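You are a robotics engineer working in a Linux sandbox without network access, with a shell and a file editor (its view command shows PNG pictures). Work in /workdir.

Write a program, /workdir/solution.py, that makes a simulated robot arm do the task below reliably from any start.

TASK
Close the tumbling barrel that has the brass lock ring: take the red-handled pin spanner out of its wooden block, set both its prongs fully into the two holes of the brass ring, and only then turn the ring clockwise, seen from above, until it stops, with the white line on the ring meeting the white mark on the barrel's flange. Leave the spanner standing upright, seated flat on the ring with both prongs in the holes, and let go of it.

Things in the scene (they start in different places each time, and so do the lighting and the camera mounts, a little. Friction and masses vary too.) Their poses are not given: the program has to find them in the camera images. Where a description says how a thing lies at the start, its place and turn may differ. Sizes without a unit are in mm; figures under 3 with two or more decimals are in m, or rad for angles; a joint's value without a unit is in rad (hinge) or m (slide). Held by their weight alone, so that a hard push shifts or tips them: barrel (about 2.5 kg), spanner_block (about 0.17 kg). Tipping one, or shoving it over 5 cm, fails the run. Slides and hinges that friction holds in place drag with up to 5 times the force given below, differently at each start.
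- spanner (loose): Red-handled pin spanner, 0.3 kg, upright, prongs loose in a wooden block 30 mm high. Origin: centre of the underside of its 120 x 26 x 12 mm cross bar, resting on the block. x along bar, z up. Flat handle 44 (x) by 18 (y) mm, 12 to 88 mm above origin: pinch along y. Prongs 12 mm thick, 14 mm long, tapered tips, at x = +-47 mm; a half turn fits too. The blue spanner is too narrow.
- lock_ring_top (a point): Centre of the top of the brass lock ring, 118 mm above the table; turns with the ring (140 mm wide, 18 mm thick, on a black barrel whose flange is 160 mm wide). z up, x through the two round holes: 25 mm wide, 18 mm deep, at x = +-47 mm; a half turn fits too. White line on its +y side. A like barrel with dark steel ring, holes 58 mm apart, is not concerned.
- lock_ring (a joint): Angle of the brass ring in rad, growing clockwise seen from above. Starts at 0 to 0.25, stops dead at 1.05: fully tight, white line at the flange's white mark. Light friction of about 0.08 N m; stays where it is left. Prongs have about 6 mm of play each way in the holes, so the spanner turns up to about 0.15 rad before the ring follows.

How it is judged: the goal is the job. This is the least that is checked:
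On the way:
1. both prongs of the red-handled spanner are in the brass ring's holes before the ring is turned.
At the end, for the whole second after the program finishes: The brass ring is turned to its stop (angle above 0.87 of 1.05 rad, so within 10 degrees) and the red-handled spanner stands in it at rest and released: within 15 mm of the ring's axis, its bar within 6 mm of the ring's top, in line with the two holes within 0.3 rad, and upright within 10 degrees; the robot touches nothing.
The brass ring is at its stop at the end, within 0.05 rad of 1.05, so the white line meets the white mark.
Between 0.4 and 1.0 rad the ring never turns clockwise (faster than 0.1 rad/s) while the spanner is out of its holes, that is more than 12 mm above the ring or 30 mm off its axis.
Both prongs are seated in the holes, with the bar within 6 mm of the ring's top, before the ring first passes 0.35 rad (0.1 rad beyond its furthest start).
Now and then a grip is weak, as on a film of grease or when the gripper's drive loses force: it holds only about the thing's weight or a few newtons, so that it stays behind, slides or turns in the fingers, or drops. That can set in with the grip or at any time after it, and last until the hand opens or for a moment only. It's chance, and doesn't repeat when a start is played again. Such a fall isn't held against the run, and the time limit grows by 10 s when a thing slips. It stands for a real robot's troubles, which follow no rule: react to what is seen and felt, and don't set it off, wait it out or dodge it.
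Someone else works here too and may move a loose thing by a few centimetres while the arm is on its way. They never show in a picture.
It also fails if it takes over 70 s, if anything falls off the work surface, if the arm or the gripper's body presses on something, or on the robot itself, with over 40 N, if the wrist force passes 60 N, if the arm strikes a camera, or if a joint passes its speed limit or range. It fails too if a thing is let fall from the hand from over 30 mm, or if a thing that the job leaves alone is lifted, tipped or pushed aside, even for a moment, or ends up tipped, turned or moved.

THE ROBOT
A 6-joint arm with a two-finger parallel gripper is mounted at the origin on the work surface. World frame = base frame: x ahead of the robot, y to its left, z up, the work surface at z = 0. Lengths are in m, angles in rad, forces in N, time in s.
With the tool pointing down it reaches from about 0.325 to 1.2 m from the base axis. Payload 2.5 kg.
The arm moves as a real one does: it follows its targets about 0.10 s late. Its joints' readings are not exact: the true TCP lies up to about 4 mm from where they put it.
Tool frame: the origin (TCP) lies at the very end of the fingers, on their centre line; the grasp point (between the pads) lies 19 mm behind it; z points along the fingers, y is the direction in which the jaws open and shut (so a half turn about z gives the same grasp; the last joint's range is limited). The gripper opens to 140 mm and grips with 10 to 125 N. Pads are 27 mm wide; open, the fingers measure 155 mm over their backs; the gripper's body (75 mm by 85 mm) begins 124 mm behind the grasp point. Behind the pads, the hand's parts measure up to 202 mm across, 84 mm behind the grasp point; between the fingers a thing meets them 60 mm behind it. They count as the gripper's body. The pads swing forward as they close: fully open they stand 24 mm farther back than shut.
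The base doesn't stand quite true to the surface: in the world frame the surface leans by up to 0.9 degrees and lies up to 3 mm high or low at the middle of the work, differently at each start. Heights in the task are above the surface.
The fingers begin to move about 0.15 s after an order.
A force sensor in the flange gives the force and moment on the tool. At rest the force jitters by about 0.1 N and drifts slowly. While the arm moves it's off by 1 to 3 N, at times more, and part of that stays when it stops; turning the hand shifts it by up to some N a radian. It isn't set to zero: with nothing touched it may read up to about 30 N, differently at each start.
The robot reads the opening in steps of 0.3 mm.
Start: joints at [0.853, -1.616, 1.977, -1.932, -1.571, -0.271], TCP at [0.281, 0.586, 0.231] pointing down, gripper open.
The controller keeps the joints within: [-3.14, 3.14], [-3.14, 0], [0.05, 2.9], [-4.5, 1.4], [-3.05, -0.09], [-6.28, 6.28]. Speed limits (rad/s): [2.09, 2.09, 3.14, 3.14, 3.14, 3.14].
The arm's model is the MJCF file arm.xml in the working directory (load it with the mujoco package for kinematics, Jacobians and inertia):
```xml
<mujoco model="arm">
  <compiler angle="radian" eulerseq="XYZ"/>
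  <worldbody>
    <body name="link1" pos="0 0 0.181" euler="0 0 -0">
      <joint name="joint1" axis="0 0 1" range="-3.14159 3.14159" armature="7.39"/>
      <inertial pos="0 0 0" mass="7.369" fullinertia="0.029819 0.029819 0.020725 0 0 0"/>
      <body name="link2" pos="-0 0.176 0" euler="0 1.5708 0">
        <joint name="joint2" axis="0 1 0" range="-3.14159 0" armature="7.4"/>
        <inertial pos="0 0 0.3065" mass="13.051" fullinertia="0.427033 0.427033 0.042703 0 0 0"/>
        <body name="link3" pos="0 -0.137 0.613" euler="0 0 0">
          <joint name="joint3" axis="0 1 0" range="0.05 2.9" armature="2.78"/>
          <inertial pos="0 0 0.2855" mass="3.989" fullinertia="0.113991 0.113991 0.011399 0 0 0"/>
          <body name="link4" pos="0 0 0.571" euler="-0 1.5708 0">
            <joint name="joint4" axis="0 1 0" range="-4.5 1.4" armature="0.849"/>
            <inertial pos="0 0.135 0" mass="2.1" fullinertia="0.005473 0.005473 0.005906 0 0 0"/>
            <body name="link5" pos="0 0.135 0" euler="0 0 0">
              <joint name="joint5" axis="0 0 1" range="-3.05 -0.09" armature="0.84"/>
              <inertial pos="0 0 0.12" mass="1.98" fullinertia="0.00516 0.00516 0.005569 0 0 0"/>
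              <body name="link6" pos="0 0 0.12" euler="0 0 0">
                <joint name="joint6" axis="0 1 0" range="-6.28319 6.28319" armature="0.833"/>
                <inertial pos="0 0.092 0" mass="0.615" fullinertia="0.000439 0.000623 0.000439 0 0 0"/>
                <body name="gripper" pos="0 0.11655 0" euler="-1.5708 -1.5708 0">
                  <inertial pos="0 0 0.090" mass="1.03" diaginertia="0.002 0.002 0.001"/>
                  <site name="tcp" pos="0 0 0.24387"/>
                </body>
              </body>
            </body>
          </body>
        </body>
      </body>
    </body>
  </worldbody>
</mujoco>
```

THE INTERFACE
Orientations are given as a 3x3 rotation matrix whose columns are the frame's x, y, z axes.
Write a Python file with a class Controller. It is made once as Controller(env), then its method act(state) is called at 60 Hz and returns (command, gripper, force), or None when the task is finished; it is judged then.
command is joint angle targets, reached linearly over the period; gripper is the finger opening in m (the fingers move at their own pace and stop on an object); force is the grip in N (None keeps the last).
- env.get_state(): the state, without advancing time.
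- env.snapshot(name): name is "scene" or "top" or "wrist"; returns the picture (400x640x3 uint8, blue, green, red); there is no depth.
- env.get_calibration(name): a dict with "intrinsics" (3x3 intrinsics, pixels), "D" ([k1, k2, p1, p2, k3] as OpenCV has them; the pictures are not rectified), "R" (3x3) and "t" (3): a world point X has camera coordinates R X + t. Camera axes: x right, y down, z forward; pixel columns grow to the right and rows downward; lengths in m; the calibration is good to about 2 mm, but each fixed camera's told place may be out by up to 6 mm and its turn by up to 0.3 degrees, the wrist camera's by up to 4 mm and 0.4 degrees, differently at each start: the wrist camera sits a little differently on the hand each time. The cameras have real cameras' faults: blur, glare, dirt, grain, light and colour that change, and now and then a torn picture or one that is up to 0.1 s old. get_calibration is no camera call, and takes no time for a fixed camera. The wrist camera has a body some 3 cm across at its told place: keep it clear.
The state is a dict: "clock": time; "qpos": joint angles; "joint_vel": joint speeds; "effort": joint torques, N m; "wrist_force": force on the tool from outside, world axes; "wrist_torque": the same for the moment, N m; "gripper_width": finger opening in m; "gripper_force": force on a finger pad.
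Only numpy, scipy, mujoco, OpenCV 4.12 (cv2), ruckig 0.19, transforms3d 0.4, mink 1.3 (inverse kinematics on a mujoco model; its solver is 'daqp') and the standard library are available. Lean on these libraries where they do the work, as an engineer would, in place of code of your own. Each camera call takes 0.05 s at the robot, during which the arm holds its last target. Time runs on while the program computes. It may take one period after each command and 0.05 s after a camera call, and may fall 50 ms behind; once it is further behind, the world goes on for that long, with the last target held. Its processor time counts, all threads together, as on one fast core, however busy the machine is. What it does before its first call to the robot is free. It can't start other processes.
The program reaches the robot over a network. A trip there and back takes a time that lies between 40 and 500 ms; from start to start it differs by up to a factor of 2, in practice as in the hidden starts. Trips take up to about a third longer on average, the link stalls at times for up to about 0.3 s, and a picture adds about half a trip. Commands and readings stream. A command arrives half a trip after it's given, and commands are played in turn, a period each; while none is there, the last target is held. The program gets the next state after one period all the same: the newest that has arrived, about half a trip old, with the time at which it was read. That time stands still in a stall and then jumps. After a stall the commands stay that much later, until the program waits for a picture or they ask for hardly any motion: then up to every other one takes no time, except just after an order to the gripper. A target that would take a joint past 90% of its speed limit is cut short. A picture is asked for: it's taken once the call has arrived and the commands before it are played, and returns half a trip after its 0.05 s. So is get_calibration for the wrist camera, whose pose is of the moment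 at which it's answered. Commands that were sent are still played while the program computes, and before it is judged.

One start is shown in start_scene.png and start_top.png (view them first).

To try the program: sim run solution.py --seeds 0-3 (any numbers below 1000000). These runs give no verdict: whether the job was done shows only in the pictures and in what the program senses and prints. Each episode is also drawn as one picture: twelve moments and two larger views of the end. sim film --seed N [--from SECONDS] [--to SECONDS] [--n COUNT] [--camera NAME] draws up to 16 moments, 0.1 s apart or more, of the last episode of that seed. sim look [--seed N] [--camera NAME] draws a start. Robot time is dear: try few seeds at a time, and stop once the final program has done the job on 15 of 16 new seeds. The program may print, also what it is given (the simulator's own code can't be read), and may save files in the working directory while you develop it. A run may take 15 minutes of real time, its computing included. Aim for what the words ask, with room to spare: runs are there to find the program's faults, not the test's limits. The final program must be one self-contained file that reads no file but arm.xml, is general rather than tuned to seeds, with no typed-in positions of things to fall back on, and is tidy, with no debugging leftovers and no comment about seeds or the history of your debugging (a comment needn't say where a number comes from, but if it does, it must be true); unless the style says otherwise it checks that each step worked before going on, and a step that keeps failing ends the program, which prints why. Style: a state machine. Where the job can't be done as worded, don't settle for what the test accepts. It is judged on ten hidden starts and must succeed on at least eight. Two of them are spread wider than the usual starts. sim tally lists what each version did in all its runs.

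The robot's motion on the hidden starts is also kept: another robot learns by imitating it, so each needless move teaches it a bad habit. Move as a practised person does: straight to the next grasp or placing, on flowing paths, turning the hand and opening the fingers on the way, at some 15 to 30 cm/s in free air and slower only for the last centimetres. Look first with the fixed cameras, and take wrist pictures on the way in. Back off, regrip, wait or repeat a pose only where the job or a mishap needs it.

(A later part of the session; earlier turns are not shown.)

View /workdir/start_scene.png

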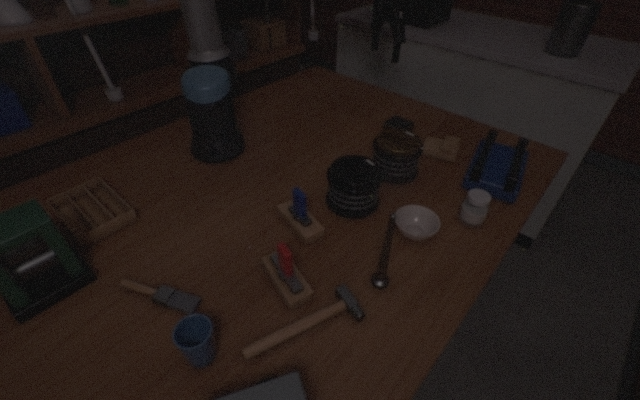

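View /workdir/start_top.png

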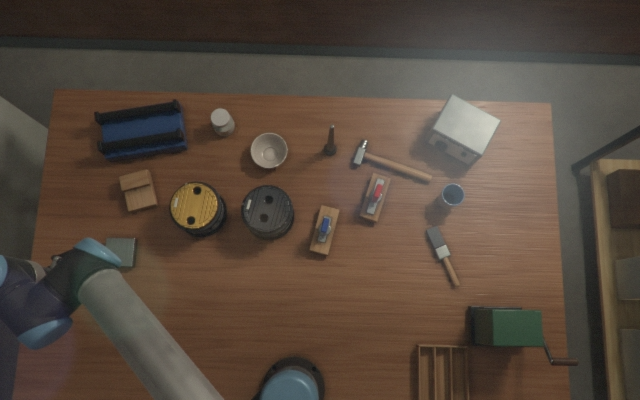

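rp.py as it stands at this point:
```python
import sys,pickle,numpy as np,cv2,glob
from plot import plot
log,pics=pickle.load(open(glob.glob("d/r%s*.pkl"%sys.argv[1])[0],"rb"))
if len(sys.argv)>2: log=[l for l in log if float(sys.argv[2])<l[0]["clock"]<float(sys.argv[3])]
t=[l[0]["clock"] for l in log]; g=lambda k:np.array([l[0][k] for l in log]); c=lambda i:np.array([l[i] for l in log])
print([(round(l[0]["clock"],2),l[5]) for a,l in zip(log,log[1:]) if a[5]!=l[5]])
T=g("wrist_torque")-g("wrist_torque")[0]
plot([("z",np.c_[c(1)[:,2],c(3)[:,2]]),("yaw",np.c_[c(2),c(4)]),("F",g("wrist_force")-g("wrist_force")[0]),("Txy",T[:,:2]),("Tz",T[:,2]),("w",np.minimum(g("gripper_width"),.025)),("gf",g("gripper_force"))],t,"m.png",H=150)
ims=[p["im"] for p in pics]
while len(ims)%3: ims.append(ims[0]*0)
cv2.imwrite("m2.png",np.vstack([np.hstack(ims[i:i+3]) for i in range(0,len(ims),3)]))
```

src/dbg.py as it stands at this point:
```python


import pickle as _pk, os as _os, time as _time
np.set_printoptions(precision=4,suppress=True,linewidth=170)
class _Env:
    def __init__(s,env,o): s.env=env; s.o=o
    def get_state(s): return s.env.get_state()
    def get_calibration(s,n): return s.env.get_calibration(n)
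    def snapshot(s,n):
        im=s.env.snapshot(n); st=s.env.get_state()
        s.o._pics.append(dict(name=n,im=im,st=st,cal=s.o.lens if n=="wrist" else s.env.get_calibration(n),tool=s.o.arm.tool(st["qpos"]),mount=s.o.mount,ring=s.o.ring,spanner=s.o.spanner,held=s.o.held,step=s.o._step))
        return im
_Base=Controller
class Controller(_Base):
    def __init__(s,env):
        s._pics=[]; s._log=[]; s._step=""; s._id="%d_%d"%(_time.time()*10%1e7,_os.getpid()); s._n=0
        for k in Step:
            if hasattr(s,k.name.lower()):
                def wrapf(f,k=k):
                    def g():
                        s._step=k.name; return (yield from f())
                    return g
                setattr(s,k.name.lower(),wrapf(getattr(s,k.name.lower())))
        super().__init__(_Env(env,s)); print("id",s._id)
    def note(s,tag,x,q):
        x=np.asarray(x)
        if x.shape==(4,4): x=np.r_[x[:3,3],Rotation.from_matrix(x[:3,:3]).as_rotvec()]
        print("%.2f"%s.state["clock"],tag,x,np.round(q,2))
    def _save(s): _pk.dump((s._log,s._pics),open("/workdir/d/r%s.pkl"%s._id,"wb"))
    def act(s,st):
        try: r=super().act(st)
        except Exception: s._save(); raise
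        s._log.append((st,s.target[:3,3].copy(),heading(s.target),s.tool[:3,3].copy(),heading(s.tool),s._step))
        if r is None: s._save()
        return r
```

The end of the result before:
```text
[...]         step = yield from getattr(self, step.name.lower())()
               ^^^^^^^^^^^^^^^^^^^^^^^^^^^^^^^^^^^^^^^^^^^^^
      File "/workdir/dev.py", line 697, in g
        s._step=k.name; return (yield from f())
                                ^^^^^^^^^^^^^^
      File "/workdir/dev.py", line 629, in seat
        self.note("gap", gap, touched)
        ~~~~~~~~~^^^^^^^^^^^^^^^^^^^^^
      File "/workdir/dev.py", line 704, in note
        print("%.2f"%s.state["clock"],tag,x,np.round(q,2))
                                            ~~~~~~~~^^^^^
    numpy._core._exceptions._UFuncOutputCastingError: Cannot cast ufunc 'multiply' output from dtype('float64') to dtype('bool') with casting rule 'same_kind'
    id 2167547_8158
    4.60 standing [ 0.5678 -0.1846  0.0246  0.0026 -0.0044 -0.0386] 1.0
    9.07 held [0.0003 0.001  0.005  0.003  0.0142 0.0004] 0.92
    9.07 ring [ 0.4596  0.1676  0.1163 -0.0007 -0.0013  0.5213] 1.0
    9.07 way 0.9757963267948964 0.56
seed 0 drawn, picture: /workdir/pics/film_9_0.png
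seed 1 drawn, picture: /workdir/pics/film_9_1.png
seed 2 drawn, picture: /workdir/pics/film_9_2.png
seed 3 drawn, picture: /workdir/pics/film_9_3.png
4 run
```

```bash
cd /workdir; sed -i 's/np.round(q,2))/round(float(q),2))/' src/dbg.py; cat src/a_vision.py src/b_control.py src/dbg.py > dev.py; sim run dev.py --seeds 4-7 | tee out.txt; python rp.py $(grep -m1 ' id ' out.txt | awk '{print $2}') 7 30
```

View /workdir/m.png

View /workdir/m2.png

```text
seed 4: ran (19.9 s, 0.18 s of it while the program computed)
  peaks (forces smoothed over 0.04 s; joint_speed as a share of its limit): {'wrist_N': 33.65, 'joint_speed': 0.32}
  printed:
    id 2167856_11122
    5.05 standing [ 0.5665 -0.3272  0.0265 -0.0024  0.0089  0.2047] 0.98
    10.60 held [-0.      0.0009  0.003   0.0024  0.0285  0.0011] 0.96
    10.60 ring [ 0.6157  0.3457  0.1162 -0.0005  0.     -0.0362] 1.0
    10.60 way 1.0207963267948963 0.51
    12.61 gap -0.000804492307282606 1.0
    16.14 stop [0.1472 0.2911] 1.0
    18.52 end [ 0.0003  0.0002 -0.0022 -0.0049  0.0049 -0.0719] 1.0
    18.52 marks [1.5258 0.4497 1.5358 0.4201] 0.0
seed 5: ran (17.53 s, 0.23 s of it while the program computed)
  peaks (forces smoothed over 0.04 s; joint_speed as a share of its limit): {'wrist_N': 35.53, 'joint_speed': 0.3}
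  printed:
    id 2167854_11121
    4.58 standing [ 0.552  -0.2081  0.0227  0.0099  0.0003  0.0336] 1.0
    8.47 held [ 0.0005 -0.      0.0034 -0.      0.0077 -0.0044] 0.88
    8.47 ring [ 0.6004 -0.0025  0.1162  0.0008 -0.0002  0.2185] 1.0
    8.47 way 1.0257963267948964 0.56
    10.30 gap 0.0008247348267610699 1.0
    13.99 stop [0.1725 0.0309] 1.0
    16.18 end [-0.0016 -0.0006 -0.0034  0.0064  0.0069 -0.1118] 0.98
    16.18 marks [1.5358 0.4932 1.5708 0.4021] 0.0
seed 6: ran (18.87 s, 0.24 s of it while the program computed)
  peaks (forces smoothed over 0.04 s; joint_speed as a share of its limit): {'wrist_N': 33.18, 'joint_speed': 0.31}
  printed:
    id 2167856_11124
    4.75 standing [ 0.557  -0.2687  0.0267  0.     -0.0004 -0.114 ] 0.93
    9.55 held [ 0.001  -0.0002  0.0072  0.0032  0.021   0.0034] 0.96
    9.55 ring [0.4667 0.2315 0.1245 0.0005 0.0008 0.2235] 1.0
    9.55 way 0.9207963267948963 0.35
    11.38 gap 0.00025371857537617726 1.0
    14.96 stop [0.1528 0.0723] 1.0
    17.47 end [-0.0006 -0.0003 -0.0017 -0.0003  0.0092 -0.0691] 1.0
    17.47 marks [1.5208 0.3157 1.5508 0.3935] 0.0
seed 7: ran (18.45 s, 0.28 s of it while the program computed)
  peaks (forces smoothed over 0.04 s; joint_speed as a share of its limit): {'wrist_N': 25.01, 'joint_speed': 0.3}
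  printed:
    id 2167855_11123
    4.50 standing [ 0.5541 -0.1894  0.0288  0.0095  0.0036 -0.4489] 1.0
    8.97 held [-0.0003  0.0016  0.004   0.0002  0.0299  0.0049] 0.96
    8.97 ring [0.4245 0.1848 0.1221 0.0002 0.0003 0.1605] 1.0
    8.97 way 1.0357963267948964 0.51
    10.45 gap 0.0032315621297644703 1.0
    14.41 stop [0.1758 0.2908] 1.0
    17.03 end [ 0.0001 -0.0004 -0.0006  0.0093  0.0078 -0.0947] 0.97
    17.03 marks [1.4908 0.3701 1.4958 0.3851] 0.0
seed 4 drawn, picture: /workdir/pics/film_13_4.png
seed 5 drawn, picture: /workdir/pics/film_13_5.png
seed 6 drawn, picture: /workdir/pics/film_13_6.png
seed 7 drawn, picture: /workdir/pics/film_13_7.png
4 run
[(10.17, 'SIGHT_RING'), (10.3, 'SEAT'), (13.22, 'TURN'), (16.77, 'RELEASE'), (18.06, 'VERIFY')]
```

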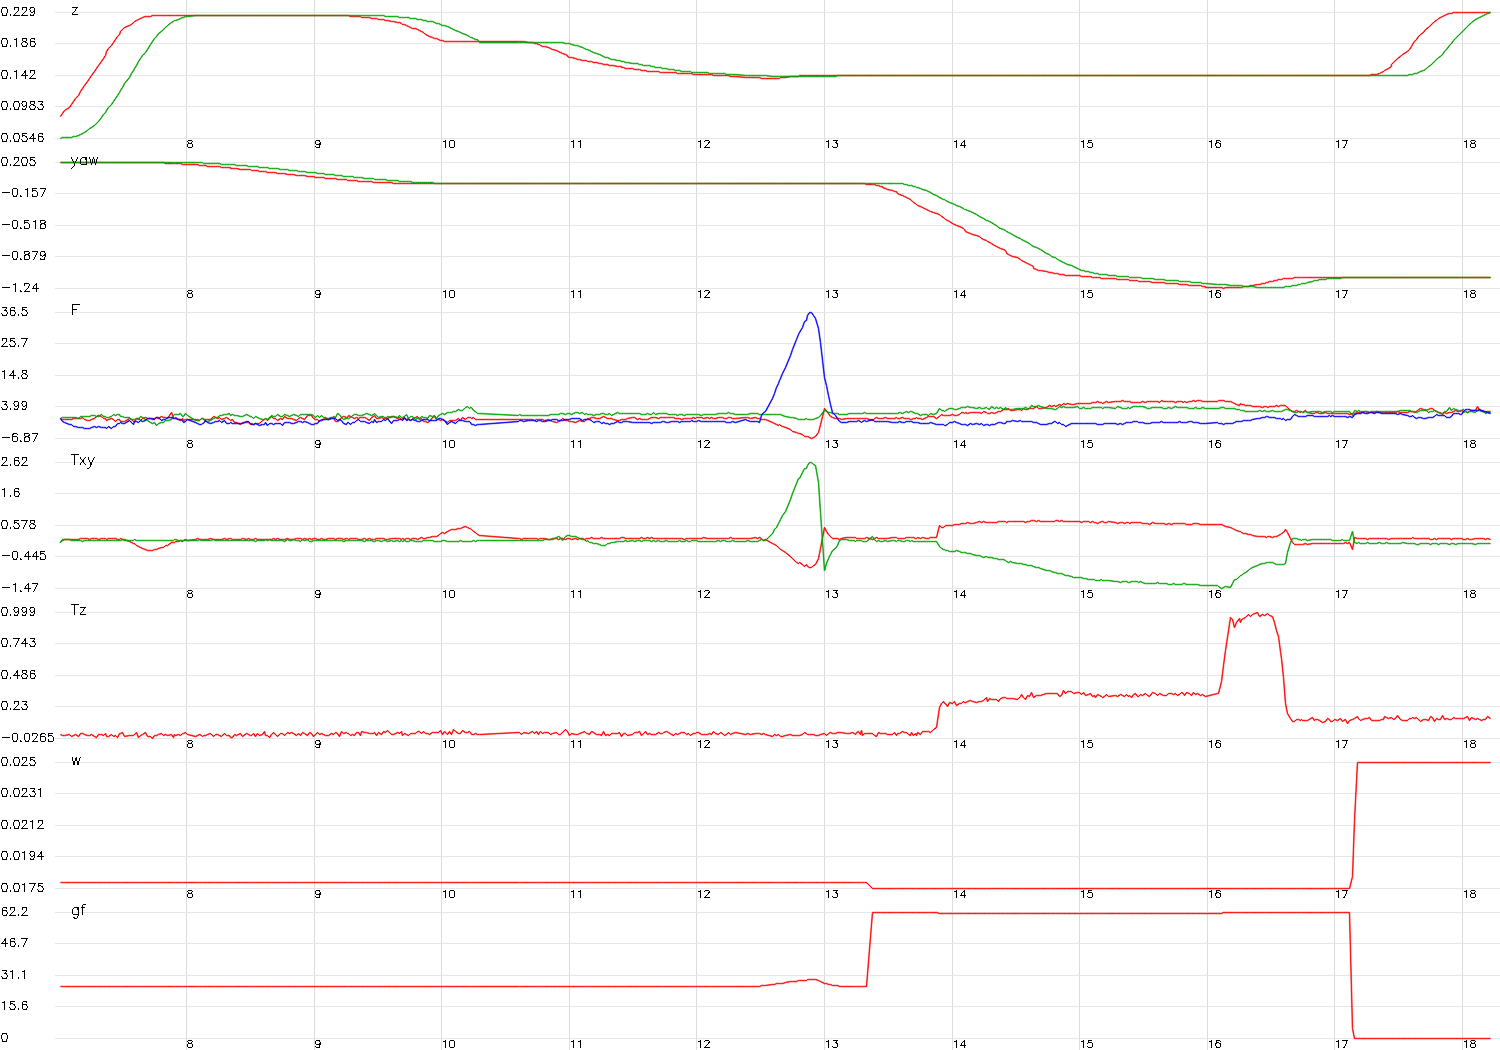

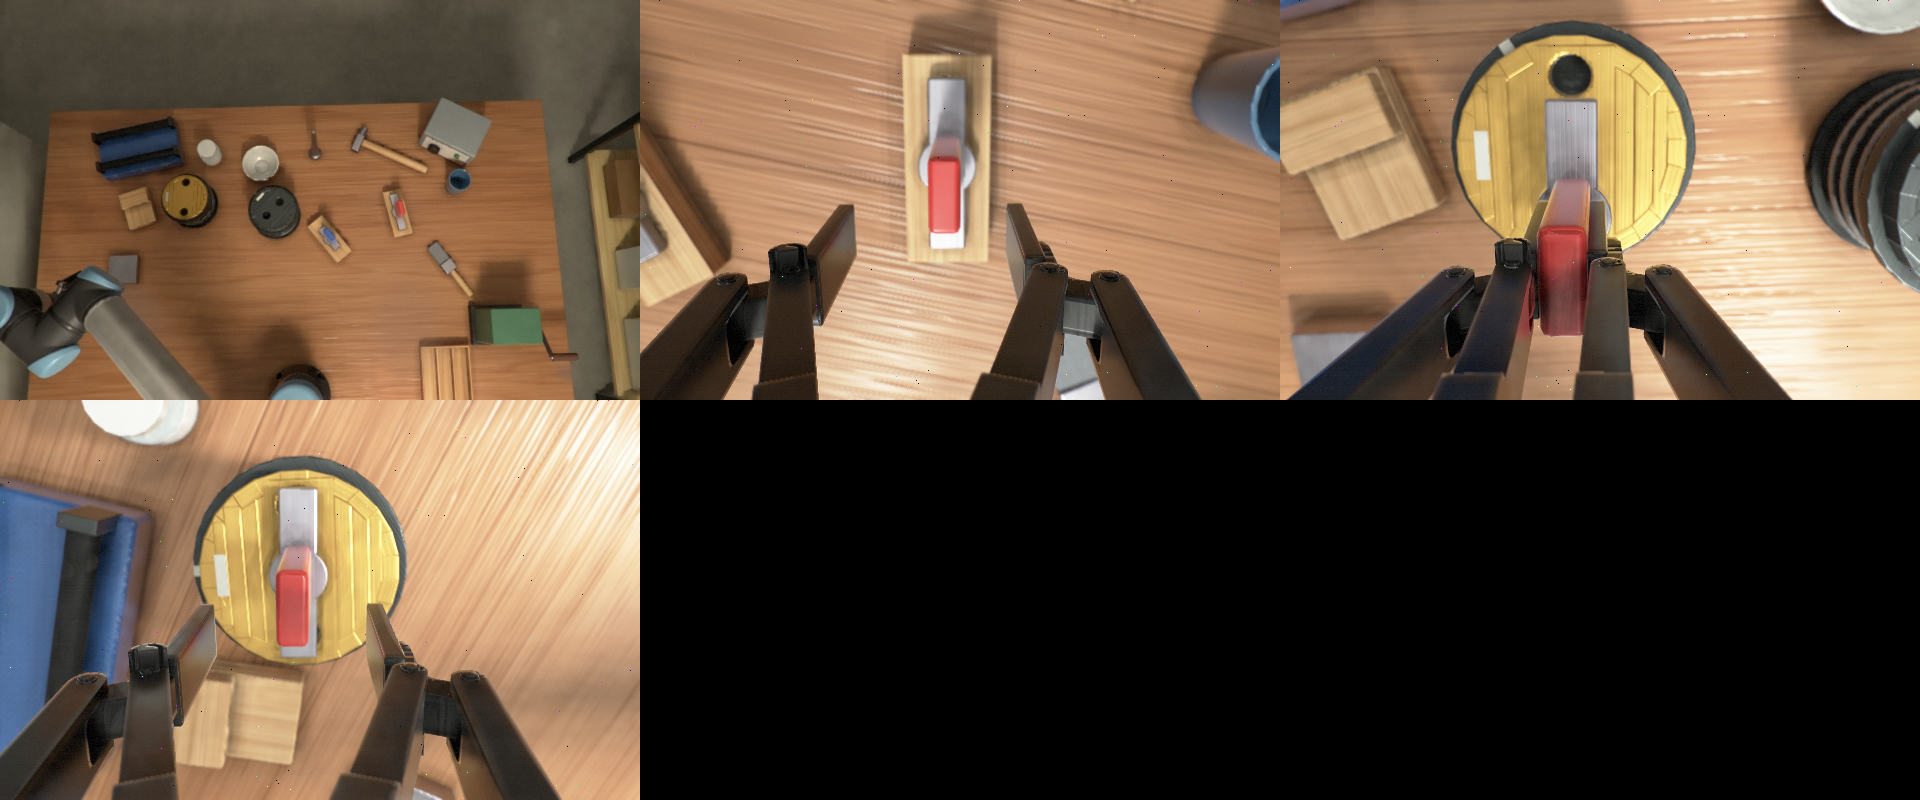

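```bash
cd /workdir; cat > src/drop.py <<'E'

_B2=Controller
class Controller(_B2):
    def carry(s):
        goal = s.tool_for(s.ring @ pose(HOVER)); here = s.target[:3, 3].copy()
        via = [here + 0.02 * UP, np.r_[here[:2], .19], np.r_[goal[:2, 3], .19]]
        y=here[1]+np.random.default_rng().uniform(.03,.6)*(goal[1,3]-here[1]); n=[0]
        def stop():
            if s.target[1,3]>y: s.opening=.03; n[0]+=1
            return n[0]>18
        yield from s.move(goal,via,stop=stop)
        s.opening=OPENING
        yield from s.move(shifted(s.target,.06*UP)); yield from s.dwell(.7)
        yield from s.wrist_view(); s.fixed_view("top"); s.fixed_view("scene")
        return Step.DONE
E
cat src/a_vision.py src/b_control.py src/dbg.py src/drop.py > devdrop.py; sim run devdrop.py --seeds 8-13 | tee out.txt | grep -v picture; python - <<'E'
import pickle,cv2,numpy as np,re
rows=[]
for i in re.findall(r" id (\S+)",open("out.txt").read()):
    log,p=pickle.load(open(f"d/r{i}.pkl","rb")); rows.append(np.hstack([p[-3]["im"],cv2.resize(p[-1]["im"][140:340,160:480],None,fx=2,fy=2)[:,100:540]]))
cv2.imwrite("m.png",np.vstack([np.hstack(rows[i:i+2]) for i in (0,2,4)]))
E
```

View /workdir/m.png

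```text
seed 8: ran (11.48 s, 0.18 s of it while the program computed)
  peaks (forces smoothed over 0.04 s; joint_speed as a share of its limit): {'wrist_N': 3.88, 'joint_speed': 0.35}
  printed:
    id 2168884_14448
    4.59 standing [ 0.4686 -0.2164  0.0276 -0.0037  0.0028 -0.6333] 0.98
seed 9: ran (11.43 s, 0.18 s of it while the program computed)
  peaks (forces smoothed over 0.04 s; joint_speed as a share of its limit): {'wrist_N': 5.25, 'joint_speed': 0.28}
  printed:
    id 2168880_14450
    4.66 standing [ 0.6334 -0.2089  0.0259 -0.0065  0.0044 -0.4057] 0.98
seed 10: ran (12.01 s, 0.2 s of it while the program computed)
  peaks (forces smoothed over 0.04 s; joint_speed as a share of its limit): {'wrist_N': 4.67, 'joint_speed': 0.36}
  printed:
    id 2168880_14453
    5.26 standing [ 0.4846 -0.3581  0.0252  0.0058  0.0066 -0.3852] 0.98
seed 11: ran (11.29 s, 0.27 s of it while the program computed)
  peaks (forces smoothed over 0.04 s; joint_speed as a share of its limit): {'wrist_N': 4.4, 'joint_speed': 0.41}
  printed:
    id 2168882_14452
    4.47 standing [ 0.3804 -0.2133  0.023  -0.0074  0.0028  0.1643] 0.95
seed 12: ran (11.37 s, 0.11 s of it while the program computed)
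  peaks (forces smoothed over 0.04 s; joint_speed as a share of its limit): {'wrist_N': 3.96, 'joint_speed': 0.28}
  printed:
    id 2169035_15196
    4.40 standing [ 0.607  -0.1183  0.0297 -0.0032 -0.0037 -0.0563] 1.0
seed 13: ran (10.53 s, 0.11 s of it while the program computed)
  peaks (forces smoothed over 0.04 s; joint_speed as a share of its limit): {'wrist_N': 5.0, 'joint_speed': 0.27}; upsets: ['barrel was moved 32 mm at 2.4 s']
  printed:
    id 2169050_15395
    4.05 standing [ 0.5826 -0.0672  0.028  -0.0001  0.006  -0.288 ] 0.95
6 run
```

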